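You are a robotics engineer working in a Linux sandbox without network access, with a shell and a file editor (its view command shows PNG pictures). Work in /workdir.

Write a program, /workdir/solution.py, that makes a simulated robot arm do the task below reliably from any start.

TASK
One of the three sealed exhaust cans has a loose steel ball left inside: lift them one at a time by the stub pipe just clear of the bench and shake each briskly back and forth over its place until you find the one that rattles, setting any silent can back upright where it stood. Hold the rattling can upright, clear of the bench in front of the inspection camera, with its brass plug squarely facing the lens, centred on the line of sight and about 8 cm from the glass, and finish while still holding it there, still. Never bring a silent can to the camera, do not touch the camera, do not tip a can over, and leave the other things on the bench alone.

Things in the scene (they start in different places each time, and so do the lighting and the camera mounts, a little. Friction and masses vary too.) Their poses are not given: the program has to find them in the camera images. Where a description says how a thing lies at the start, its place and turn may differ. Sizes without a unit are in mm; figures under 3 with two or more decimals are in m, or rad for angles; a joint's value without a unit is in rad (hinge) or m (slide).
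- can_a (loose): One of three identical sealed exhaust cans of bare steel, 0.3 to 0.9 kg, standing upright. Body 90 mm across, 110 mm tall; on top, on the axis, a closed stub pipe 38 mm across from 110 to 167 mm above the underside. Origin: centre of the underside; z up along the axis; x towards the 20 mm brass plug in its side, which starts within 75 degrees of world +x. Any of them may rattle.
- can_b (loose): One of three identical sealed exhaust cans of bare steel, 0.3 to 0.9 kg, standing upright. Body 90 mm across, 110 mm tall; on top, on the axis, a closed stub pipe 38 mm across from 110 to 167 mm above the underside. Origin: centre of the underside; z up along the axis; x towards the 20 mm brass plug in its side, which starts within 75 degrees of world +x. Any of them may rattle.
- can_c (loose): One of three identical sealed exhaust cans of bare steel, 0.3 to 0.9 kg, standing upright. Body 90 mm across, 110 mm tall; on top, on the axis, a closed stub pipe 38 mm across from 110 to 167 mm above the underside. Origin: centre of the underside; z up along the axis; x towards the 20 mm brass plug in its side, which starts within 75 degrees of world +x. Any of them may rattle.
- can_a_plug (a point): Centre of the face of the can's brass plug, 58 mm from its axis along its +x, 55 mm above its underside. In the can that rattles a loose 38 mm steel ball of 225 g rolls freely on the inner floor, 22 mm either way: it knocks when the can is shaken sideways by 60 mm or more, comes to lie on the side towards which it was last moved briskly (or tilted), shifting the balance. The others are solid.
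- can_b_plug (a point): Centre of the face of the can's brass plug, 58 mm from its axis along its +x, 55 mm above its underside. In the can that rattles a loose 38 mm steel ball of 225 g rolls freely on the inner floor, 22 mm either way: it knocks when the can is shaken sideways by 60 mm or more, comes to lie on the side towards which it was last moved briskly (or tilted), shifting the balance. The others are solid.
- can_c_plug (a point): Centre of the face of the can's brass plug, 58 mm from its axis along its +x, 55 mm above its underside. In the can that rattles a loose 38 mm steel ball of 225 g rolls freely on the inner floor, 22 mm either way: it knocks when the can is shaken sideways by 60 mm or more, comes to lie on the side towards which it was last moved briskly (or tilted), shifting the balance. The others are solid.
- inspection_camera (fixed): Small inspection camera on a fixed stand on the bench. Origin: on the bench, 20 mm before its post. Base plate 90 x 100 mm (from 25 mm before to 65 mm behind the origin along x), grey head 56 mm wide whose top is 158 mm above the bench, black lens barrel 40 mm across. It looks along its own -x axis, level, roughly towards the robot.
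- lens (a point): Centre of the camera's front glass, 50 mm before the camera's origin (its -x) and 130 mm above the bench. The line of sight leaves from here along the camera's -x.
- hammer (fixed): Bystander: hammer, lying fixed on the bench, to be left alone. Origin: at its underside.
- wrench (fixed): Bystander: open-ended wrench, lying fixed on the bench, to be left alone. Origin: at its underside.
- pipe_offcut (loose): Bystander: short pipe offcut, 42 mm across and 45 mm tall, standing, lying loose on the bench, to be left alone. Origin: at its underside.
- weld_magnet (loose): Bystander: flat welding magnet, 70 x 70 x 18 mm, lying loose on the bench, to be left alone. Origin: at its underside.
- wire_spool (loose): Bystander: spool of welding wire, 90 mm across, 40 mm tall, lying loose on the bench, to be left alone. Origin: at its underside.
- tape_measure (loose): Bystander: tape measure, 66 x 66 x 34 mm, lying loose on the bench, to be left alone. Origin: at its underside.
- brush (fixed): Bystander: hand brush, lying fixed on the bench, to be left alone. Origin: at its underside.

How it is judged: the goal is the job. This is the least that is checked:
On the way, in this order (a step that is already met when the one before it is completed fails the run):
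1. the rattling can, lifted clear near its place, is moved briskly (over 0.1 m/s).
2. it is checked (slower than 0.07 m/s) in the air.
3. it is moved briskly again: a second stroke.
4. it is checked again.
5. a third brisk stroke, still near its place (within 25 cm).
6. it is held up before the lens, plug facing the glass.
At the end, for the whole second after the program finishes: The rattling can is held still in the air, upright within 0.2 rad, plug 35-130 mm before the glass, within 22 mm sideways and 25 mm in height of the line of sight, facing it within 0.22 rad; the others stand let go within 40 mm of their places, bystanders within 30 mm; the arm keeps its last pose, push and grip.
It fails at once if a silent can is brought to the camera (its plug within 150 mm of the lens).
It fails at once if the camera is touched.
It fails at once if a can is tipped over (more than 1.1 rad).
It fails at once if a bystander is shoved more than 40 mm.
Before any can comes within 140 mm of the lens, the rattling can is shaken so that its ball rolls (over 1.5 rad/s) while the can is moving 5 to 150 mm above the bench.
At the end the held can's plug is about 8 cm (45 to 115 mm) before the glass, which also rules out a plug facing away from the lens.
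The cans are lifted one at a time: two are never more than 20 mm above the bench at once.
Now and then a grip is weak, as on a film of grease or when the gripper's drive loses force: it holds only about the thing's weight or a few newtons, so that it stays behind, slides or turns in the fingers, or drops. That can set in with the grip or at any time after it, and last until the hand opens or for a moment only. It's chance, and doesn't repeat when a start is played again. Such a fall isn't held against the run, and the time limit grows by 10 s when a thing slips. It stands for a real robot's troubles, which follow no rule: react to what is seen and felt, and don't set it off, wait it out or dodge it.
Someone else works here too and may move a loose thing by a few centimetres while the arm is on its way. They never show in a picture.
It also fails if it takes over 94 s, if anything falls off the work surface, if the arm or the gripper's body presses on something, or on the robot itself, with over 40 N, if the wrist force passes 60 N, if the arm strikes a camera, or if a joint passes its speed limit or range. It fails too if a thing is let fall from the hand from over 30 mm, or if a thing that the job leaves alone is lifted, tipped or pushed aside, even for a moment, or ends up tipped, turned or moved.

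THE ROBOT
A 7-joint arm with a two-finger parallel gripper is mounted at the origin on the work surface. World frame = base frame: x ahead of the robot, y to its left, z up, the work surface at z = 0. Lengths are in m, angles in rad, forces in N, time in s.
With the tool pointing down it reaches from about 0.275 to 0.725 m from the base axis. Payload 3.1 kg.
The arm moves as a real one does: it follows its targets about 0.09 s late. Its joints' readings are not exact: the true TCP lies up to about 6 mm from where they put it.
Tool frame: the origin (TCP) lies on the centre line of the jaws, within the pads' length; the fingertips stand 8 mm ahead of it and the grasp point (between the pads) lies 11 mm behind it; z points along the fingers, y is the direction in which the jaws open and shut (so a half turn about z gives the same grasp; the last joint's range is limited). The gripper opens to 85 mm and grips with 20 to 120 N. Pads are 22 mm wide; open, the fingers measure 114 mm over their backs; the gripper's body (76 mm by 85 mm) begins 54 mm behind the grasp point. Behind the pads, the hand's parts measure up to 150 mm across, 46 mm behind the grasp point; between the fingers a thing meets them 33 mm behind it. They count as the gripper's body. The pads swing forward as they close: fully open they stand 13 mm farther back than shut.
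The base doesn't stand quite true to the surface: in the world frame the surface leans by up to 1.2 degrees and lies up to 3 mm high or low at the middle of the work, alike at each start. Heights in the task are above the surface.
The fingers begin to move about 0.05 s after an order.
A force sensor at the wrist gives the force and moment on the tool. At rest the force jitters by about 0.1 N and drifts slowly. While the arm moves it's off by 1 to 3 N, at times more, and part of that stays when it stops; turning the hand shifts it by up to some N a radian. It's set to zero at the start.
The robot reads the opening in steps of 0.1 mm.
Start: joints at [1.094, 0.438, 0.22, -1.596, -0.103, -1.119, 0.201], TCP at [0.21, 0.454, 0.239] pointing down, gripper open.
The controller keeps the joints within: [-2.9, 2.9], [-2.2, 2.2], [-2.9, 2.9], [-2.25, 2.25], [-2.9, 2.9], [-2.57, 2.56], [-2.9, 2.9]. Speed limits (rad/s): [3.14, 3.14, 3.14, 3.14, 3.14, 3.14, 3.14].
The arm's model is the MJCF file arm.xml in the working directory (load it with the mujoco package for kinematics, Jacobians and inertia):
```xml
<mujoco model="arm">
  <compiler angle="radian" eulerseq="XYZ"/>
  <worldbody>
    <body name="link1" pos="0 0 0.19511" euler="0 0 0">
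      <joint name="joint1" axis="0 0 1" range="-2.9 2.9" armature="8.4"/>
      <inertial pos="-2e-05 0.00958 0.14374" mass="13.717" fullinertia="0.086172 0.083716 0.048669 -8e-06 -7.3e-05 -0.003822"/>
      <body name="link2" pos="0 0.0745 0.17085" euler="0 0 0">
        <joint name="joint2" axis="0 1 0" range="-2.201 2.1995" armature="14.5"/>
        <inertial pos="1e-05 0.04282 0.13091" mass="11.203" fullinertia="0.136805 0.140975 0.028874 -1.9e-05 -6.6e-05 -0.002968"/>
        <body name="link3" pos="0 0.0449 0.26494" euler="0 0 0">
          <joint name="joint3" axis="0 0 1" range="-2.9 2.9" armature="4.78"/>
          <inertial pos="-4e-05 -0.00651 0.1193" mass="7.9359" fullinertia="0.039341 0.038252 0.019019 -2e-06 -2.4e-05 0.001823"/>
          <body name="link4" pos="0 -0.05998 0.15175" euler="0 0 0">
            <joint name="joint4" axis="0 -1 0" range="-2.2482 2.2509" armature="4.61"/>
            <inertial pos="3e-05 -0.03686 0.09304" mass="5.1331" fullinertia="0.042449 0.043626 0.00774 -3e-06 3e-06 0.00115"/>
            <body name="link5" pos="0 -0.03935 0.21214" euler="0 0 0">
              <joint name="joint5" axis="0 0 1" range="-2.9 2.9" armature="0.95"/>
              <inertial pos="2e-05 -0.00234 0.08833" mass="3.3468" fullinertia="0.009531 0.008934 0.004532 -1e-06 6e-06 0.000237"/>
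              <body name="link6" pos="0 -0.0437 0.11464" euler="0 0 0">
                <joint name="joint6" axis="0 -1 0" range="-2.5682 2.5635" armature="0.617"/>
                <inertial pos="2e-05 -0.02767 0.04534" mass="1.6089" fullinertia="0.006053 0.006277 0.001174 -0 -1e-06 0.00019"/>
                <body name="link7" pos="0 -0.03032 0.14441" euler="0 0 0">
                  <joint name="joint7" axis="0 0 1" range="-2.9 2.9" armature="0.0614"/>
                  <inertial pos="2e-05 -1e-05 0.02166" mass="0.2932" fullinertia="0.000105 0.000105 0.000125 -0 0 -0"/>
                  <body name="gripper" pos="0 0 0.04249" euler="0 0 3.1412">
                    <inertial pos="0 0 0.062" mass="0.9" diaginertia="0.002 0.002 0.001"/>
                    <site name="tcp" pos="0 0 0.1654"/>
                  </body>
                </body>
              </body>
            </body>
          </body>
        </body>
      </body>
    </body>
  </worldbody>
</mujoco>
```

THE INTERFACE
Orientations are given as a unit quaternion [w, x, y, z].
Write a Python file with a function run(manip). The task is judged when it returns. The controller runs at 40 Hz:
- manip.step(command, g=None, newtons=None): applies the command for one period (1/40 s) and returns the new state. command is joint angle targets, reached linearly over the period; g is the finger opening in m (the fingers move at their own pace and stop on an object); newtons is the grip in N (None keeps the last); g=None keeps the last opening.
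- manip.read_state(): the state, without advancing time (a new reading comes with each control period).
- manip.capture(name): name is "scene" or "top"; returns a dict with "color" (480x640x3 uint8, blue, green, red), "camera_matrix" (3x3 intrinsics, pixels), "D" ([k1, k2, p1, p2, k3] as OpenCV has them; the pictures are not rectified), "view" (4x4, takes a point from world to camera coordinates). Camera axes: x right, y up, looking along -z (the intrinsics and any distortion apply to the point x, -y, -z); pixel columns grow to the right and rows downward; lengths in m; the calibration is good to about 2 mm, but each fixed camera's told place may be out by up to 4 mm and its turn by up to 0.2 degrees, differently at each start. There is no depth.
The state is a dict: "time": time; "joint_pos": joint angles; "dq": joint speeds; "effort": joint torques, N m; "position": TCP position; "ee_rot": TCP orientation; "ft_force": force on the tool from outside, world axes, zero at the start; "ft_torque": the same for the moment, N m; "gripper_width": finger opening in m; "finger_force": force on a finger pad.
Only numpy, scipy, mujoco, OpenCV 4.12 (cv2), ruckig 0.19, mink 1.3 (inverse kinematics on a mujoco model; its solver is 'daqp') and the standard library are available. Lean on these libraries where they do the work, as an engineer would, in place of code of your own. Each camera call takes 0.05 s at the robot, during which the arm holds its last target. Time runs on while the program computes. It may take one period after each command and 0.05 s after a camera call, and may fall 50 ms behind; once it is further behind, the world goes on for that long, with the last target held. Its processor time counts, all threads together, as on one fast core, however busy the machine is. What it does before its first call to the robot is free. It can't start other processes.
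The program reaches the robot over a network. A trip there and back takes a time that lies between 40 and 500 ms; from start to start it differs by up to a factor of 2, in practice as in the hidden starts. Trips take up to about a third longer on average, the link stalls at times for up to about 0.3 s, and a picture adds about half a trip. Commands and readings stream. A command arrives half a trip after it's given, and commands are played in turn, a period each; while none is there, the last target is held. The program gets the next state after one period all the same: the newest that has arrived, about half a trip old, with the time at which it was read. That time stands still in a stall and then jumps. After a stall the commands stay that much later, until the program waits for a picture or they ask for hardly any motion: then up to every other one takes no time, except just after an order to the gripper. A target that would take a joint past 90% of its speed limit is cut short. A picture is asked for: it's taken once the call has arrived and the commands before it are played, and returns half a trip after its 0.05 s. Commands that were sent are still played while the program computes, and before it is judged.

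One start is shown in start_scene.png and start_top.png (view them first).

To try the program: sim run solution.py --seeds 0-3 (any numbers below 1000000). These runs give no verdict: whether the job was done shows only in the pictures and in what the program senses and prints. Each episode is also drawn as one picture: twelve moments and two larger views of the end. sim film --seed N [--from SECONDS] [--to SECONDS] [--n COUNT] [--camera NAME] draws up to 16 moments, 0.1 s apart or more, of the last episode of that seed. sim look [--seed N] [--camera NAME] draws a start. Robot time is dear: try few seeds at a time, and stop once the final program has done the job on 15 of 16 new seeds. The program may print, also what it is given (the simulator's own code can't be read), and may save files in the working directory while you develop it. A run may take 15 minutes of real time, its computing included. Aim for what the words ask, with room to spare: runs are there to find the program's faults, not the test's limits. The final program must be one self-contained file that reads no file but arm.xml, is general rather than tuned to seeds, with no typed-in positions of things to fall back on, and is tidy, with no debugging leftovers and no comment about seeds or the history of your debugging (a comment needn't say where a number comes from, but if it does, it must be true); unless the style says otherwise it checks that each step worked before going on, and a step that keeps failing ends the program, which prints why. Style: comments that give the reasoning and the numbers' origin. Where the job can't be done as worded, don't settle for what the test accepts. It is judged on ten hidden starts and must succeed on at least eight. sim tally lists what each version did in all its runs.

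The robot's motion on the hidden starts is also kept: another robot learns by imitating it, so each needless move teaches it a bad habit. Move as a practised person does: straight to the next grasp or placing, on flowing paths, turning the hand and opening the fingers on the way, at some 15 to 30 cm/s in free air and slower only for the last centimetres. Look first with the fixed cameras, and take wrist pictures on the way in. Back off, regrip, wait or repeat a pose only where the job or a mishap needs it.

View /workdir/start_scene.png

View /workdir/start_top.png

```bash
cd /workdir; ls -la; sim --help; sim run --help; sim look --help; nproc; python -V
```

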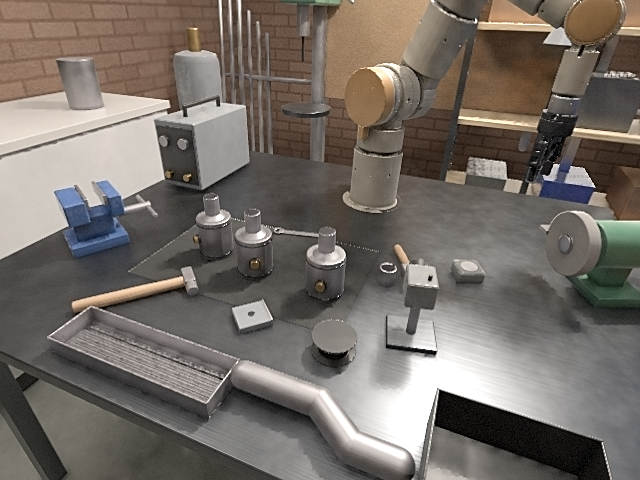

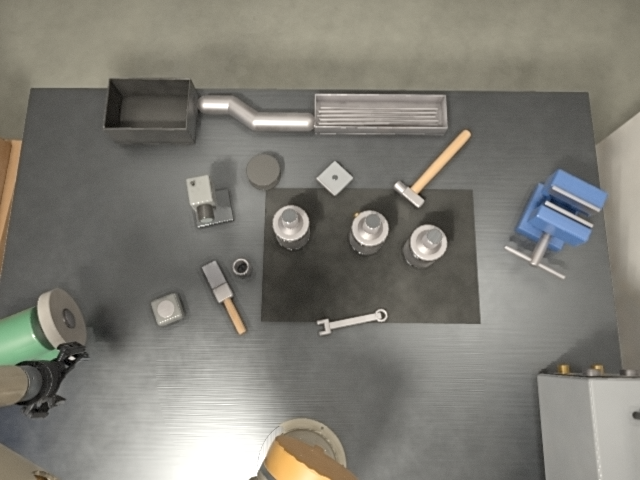

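```text
total 836
drwxr-xr-x  3 agent agent   4096 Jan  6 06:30 .
drwxr-xr-x 23 root  root    4096 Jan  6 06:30 ..
-rw-r--r--  1 agent agent   2438 Jan  1  1970 arm.xml
drwxr-xr-x  2 agent agent   4096 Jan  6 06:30 pics
-rw-r--r--  1 agent agent 466525 Jan  1  1970 start_scene.png
-rw-r--r--  1 agent agent 370174 Jan  1  1970 start_top.png
usage: sim [-h] {run,look,film,tally} ...

positional arguments:
  {run,look,film,tally}

options:
  -h, --help            show this help message and exit
usage: sim run [-h] [--seeds SEEDS] [--film] program

positional arguments:
  program

options:
  -h, --help     show this help message and exit
  --seeds SEEDS
  --film
usage: sim look [-h] [--seed SEED] [--camera CAMERA]

options:
  -h, --help       show this help message and exit
  --seed SEED
  --camera CAMERA
4
Python 3.13.15
```

```bash
cd /workdir; ls pics; for s in 1 2 3; do sim look --seed $s; done; sim look --seed 1 --camera top; ls pics; sim tally
```

```text
picture: /workdir/pics/look_1.png
picture: /workdir/pics/look_2.png
picture: /workdir/pics/look_3.png
picture: /workdir/pics/look_4.png
look_1.png
look_2.png
look_3.png
look_4.png
no runs yet
```

View /workdir/pics/look_1.png

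View /workdir/pics/look_2.png

View /workdir/pics/look_4.png

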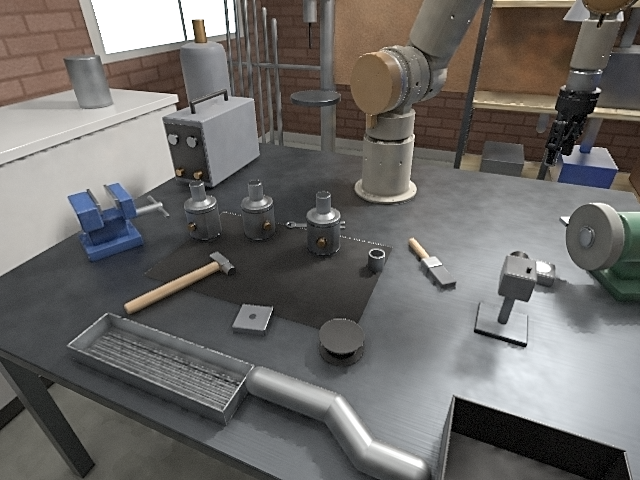

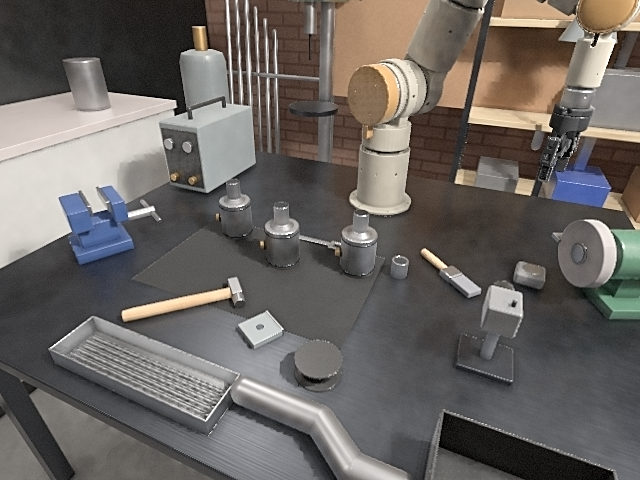

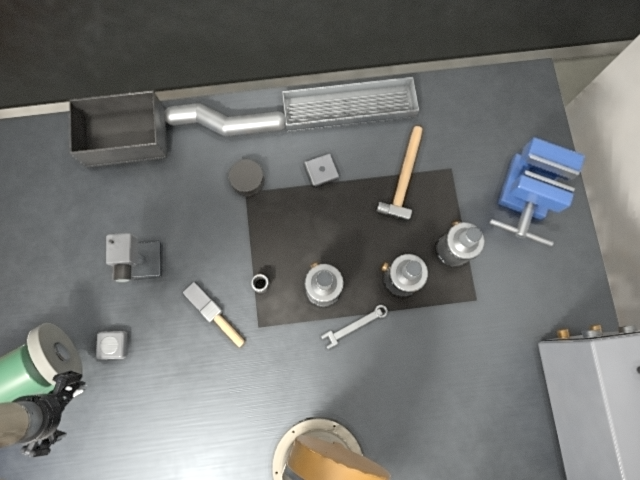

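```bash
cd /workdir; mkdir -p dev data; cat > dev/cap.py <<'E'
import numpy as np, pickle, time, os, glob
def run(manip):
    s=manip.read_state(); print(s)
    out={}
    for n in ("top","scene"):
        out[n]=manip.capture(n); print(manip.read_state()['time'])
    out['state']=s
    import hashlib
    h=hashlib.md5(out['top']['view'].tobytes()).hexdigest()[:6]
    pickle.dump(out,open(f'data/cap_{h}.pkl','wb'))
    print('saved',h)
    for n in ("top","scene"): print({k:v for k,v in out[n].items() if k!='color'})
E
time sim run dev/cap.py --seeds 0-1; ls data pics
```

```text
seed 0: ran (1.55 s)
  peaks (forces smoothed over 0.04 s; joint_speed as a share of its limit): {'wrist_N': 0.22, 'joint_speed': 0.0}
  printed:
    {'time': 0.0, 'joint_pos': array([ 1.09422665,  0.43797058,  0.22046546, -1.59583388, -0.10170898,
           -1.11944941,  0.20130896]), 'dq': array([-0.00650376, -0.00208846, -0.00542686,  0.00070839,  0.00048427,
            0.0044328 ,  0.00082447]), 'effort': array([ 6.51080115e-01, -8.72362664e+01, -2.74002628e+00,  3.05711726e+01,
           -1.83443170e+00, -2.82332127e-02,  4.34952052e-03]), 'position': array([0.2090226 , 0.45405225, 0.239105  ]), 'ee_rot': array([-4.22738833e-04,  8.42424104e-01,  5.38814559e-01, -5.66323694e-04]), 'ft_force': array([0., 0., 0.]), 'ft_torque': array([-0.00338372, -0.00218871, -0.00508965]), 'finger_force': 0.0, 'gripper_width': 0.085386}
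    0.1
    0.225
    saved 9e4d82
    {'camera_matrix': array([[478.46507953,   0.        , 317.39708955],
           [  0.        , 478.46507953, 247.73774042],
           [  0.        ,   0.        ,   1.        ]]), 'D': array([-0.00894343,  0.        ,  0.        ,  0.        ,  0.        ]), 'view': array([[ 0.02415384, -0.99953   ,  0.01887789, -0.0593656 ],
           [ 0.97680158,  0.02761537,  0.21235833, -0.50420032],
           [-0.21277984,  0.01331068,  0.9770095 , -1.14939272],
           [ 0.        ,  0.        ,  0.        ,  1.        ]])}
    {'camera_matrix': array([[383.93252609,   0.        , 313.42457851],
           [  0.        , 383.93252609, 240.19922479],
           [  0.        ,   0.        ,   1.        ]]), 'D': array([-0.0082718,  0.       ,  0.       ,  0.       ,  0.       ]), 'view': array([[-0.36935874,  0.92921099, -0.01187632,  0.22861559],
           [-0.49864468, -0.18739312,  0.84630804,  0.15568973],
           [ 0.78417319,  0.31851334,  0.53256141, -1.37774037],
           [ 0.        ,  0.        ,  0.        ,  1.        ]])}
seed 1: ran (1.57 s)
  peaks (forces smoothed over 0.04 s; joint_speed as a share of its limit): {'wrist_N': 0.22, 'joint_speed': 0.0}
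  printed:
    {'time': 0.0, 'joint_pos': array([ 1.09423272,  0.43797614,  0.220457  , -1.59583993, -0.10170726,
           -1.11943335,  0.20129696]), 'dq': array([-0.00604568, -0.00092509,  0.00054971,  0.00341839,  0.00087749,
            0.002055  ,  0.00172194]), 'effort': array([ 6.51713537e-01, -8.72315532e+01, -2.73776044e+00,  3.05767832e+01,
           -1.83023318e+00, -2.64229907e-02,  4.27572355e-03]), 'position': array([0.20902278, 0.45405305, 0.23910067]), 'ee_rot': array([-4.23941027e-04,  8.42421358e-01,  5.38818854e-01, -5.64851629e-04]), 'ft_force': array([0., 0., 0.]), 'ft_torque': array([ 0.00502252, -0.01149129,  0.00339981]), 'finger_force': 0.0, 'gripper_width': 0.085386}
    0.1083
    0.2417
    saved 1cfa72
    {'camera_matrix': array([[478.46507953,   0.        , 317.39708955],
           [  0.        , 478.46507953, 247.73774042],
           [  0.        ,   0.        ,   1.        ]]), 'D': array([-0.00894343,  0.        ,  0.        ,  0.        ,  0.        ]), 'view': array([[-0.12239197, -0.99239602,  0.01305169,  0.00455682],
           [ 0.96812643, -0.11648272,  0.22172729, -0.51386651],
           [-0.21852099,  0.03977332,  0.97502136, -1.12867646],
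           [ 0.        ,  0.        ,  0.        ,  1.        ]])}
    {'camera_matrix': array([[383.93252609,   0.        , 313.42457851],
           [  0.        , 383.93252609, 240.19922479],
           [  0.        ,   0.        ,   1.        ]]), 'D': array([-0.0082718,  0.       ,  0.       ,  0.       ,  0.       ]), 'view': array([[-0.39482011,  0.91802699, -0.03665425,  0.25301015],
           [-0.52040626, -0.1905789 ,  0.83238033,  0.18556291],
           [ 0.75716208,  0.34771559,  0.55299137, -1.35936619],
           [ 0.        ,  0.        ,  0.        ,  1.        ]])}
2 run
data:
cap_1cfa72.pkl
cap_9e4d82.pkl

pics:
look_1.png
look_2.png
look_3.png
look_4.png

real	0m3.556s
user	0m0.027s
sys	0m0.008s
```

```bash
cd /workdir; cat > dev/cap.py <<'E'
import numpy as np, pickle, glob
def run(manip):
    out={n:manip.capture(n) for n in ("top","scene")}
    import hashlib
    h=hashlib.md5(out['top']['view'].tobytes()).hexdigest()[:6]
    pickle.dump(out,open(f'data/cap_{h}.pkl','wb'))
    print('saved',h,manip.read_state()['time'])
E
sim run dev/cap.py --seeds 2-23 | grep -E "seed|saved" | paste - - | tee dev/map.txt
python - <<'E'
import os
m={'0':'9e4d82','1':'1cfa72'}
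for l in open('dev/map.txt'):
    w=l.split(); m[w[1][:-1]]=w[w.index('saved')+1]
for k,h in m.items(): os.rename(f'data/cap_{h}.pkl',f'data/s{int(k):03d}.pkl')
import pickle,cv2,numpy as np
for n,sl in (('top',np.s_[100:380,60:540]),('scene',np.s_[140:420,120:600])):
    ims=[pickle.load(open(f'data/s{k:03d}.pkl','rb'))[n]['color'][sl] for k in range(24)]
    cv2.imwrite(f'pics/m_{n}.png',np.vstack([np.hstack(ims[i*4:i*4+4]) for i in range(6)]))
E
```

View /workdir/pics/m_top.png

View /workdir/pics/m_scene.png

```text
seed 2: ran (1.54 s)	    saved 898676 0.2167
seed 3: ran (1.53 s)	    saved bbf8dc 0.2167
seed 4: ran (1.53 s)	    saved 932589 0.2167
seed 5: ran (1.52 s)	    saved 7d275e 0.2083
seed 6: ran (1.57 s)	    saved 1a50f1 0.25
seed 7: ran (1.53 s)	    saved 1e8887 0.2083
seed 8: ran (1.62 s)	    saved 8a11ae 0.2833
seed 9: ran (1.53 s)	    saved 674506 0.2167
seed 10: ran (1.59 s)	    saved 8650c4 0.2583
seed 11: ran (1.52 s)	    saved b426af 0.2083
seed 12: ran (1.57 s)	    saved 6a7b57 0.2417
seed 13: ran (1.62 s)	    saved 4e8efe 0.2833
seed 14: ran (1.54 s)	    saved 3c13dd 0.2167
seed 15: ran (1.62 s)	    saved 40350a 0.2833
seed 16: ran (1.62 s)	    saved 531401 0.2833
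seed 17: ran (1.6 s)	    saved 2615c5 0.2667
seed 18: ran (1.57 s)	    saved 408dca 0.25
seed 19: ran (1.61 s)	    saved 26fca4 0.275
seed 20: ran (1.58 s)	    saved b5c15c 0.2583
seed 21: ran (1.52 s)	    saved d7597e 0.2083
seed 22: ran (1.54 s)	    saved 34fd72 0.2167
seed 23: ran (1.61 s)	    saved 6b5a5b 0.275
```

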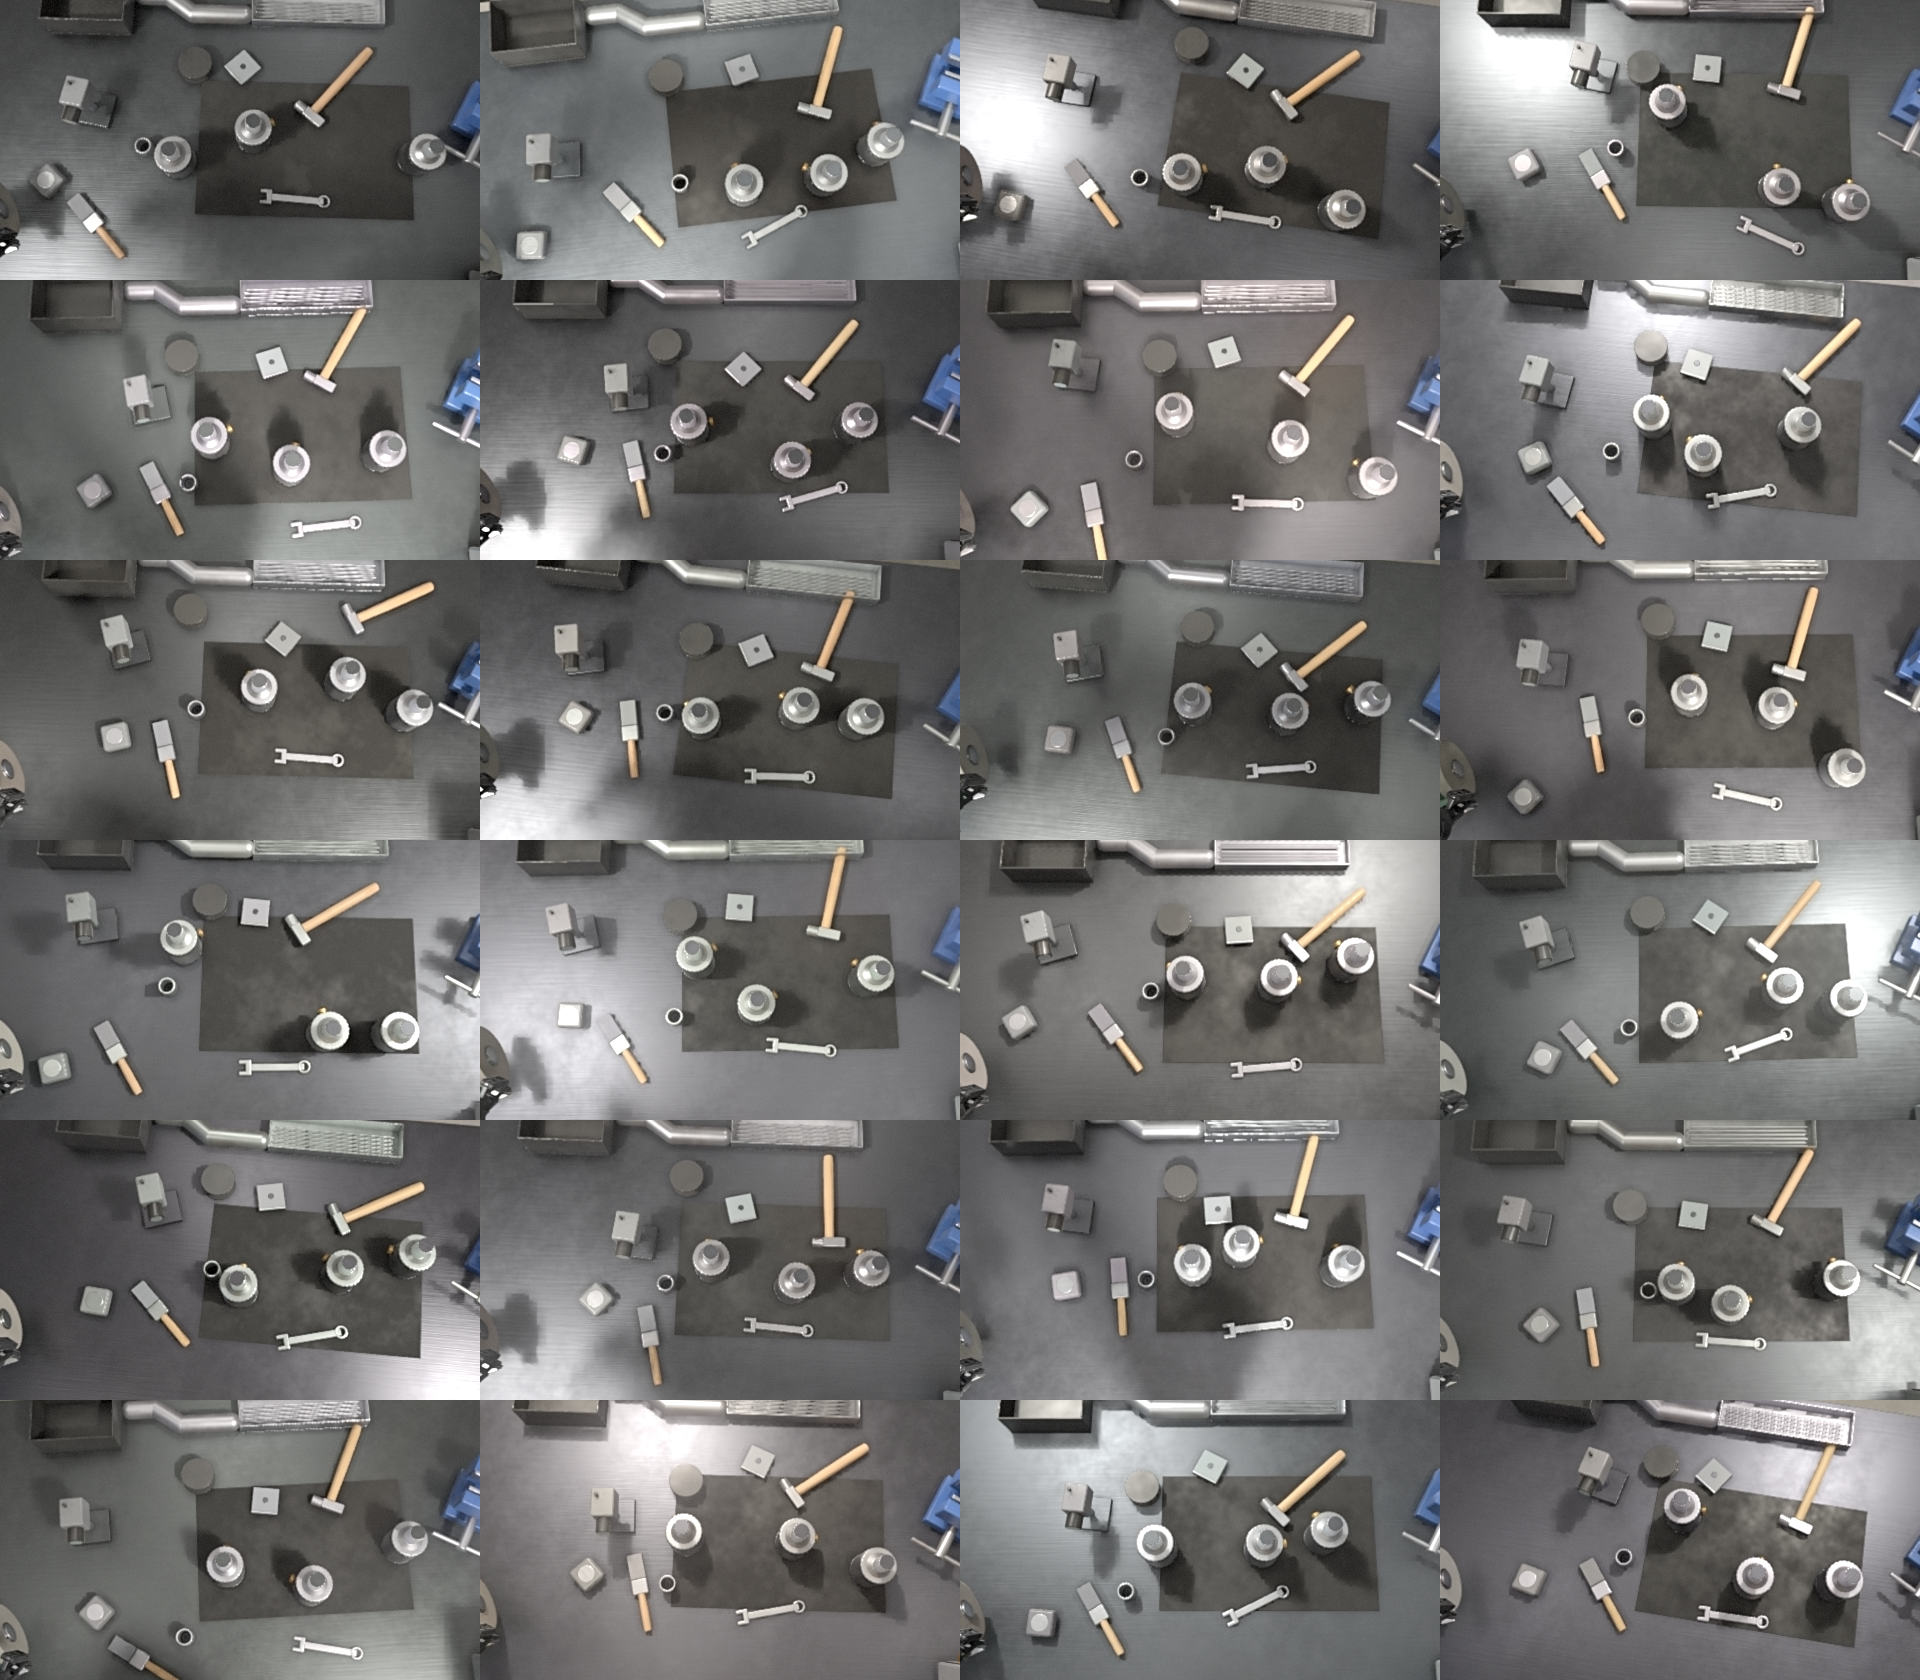

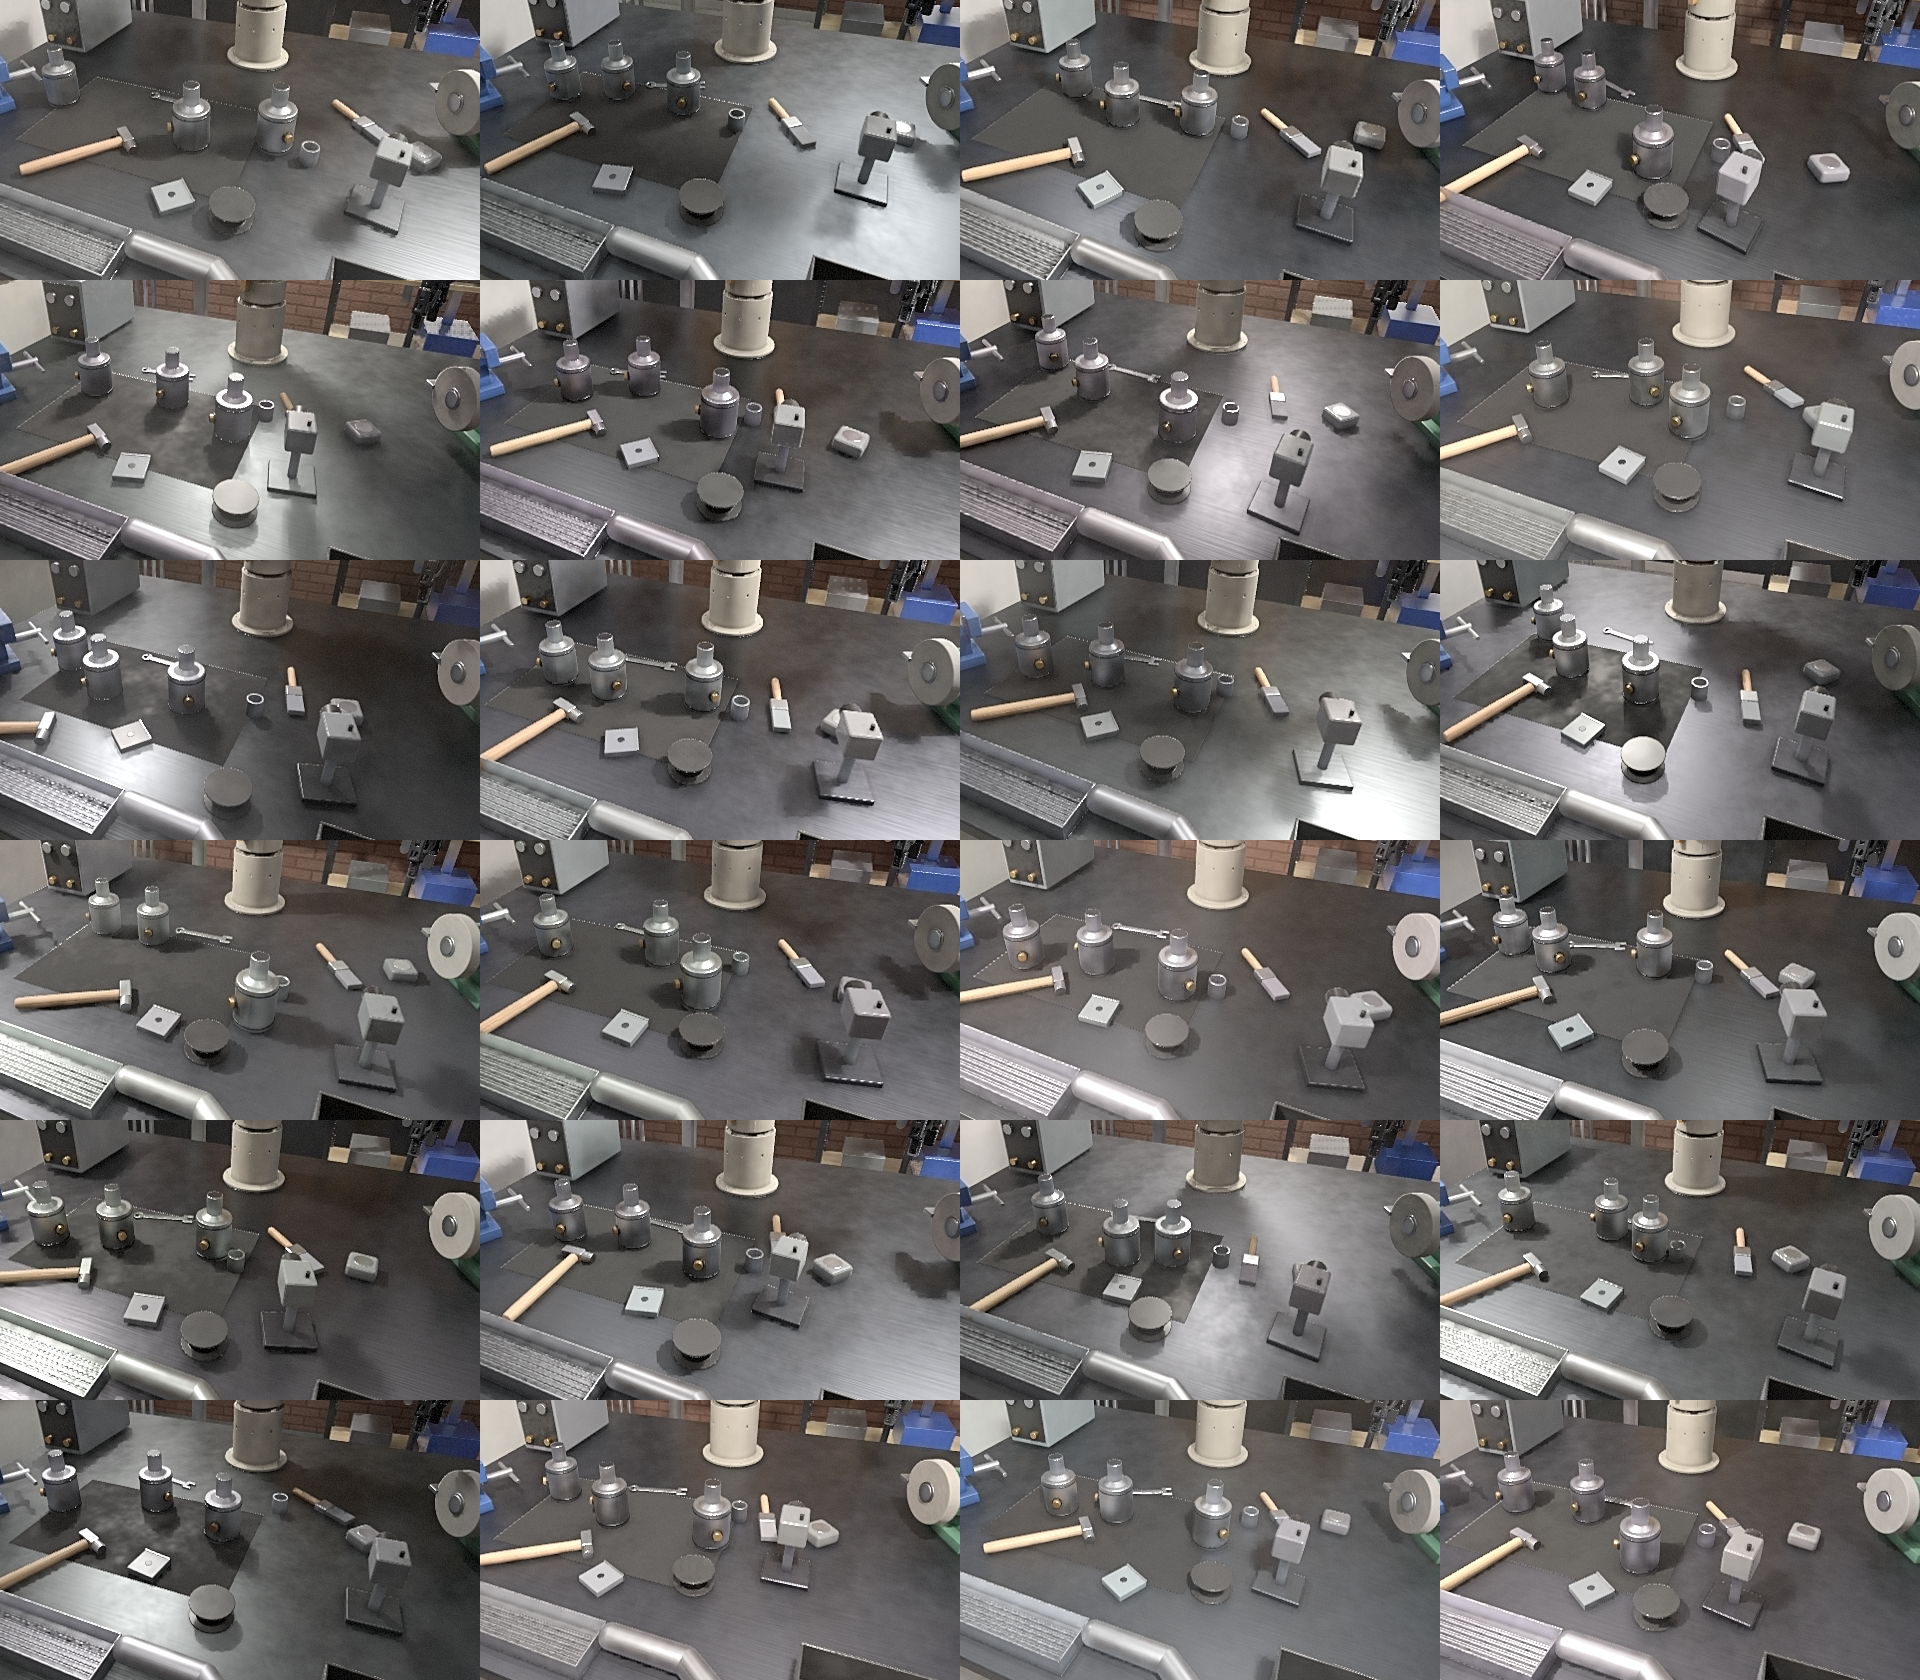

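```bash
cd /workdir; python - <<'E'
import pickle,cv2,numpy as np
def crop(s,n,x,y,r=50,k=5):
    im=pickle.load(open(f'data/s{s:03d}.pkl','rb'))[n]['color']
    return cv2.resize(im[y-r:y+r,x-r:x+r],None,fx=k,fy=k,interpolation=cv2.INTER_CUBIC)
a=np.hstack([crop(0,'top',145,200),crop(0,'scene',505,322,62,1)[:0].reshape(0,0,3) if 0 else cv2.resize(crop(0,'scene',505,322,62,5),(500,500)),crop(4,'top',205,220),crop(4,'scene',418,310)])
b=np.hstack([crop(0,'top',313,230),crop(0,'scene',395,260),crop(4,'top',270,256),crop(4,'scene',353,268)])
c=np.hstack([crop(0,'top',485,252),crop(0,'scene',180,215),crop(11,'top',465,308),crop(11,'scene',240,205)])
cv2.imwrite('pics/z.png',np.vstack([a,b,c]))
E
```

View /workdir/pics/z.png

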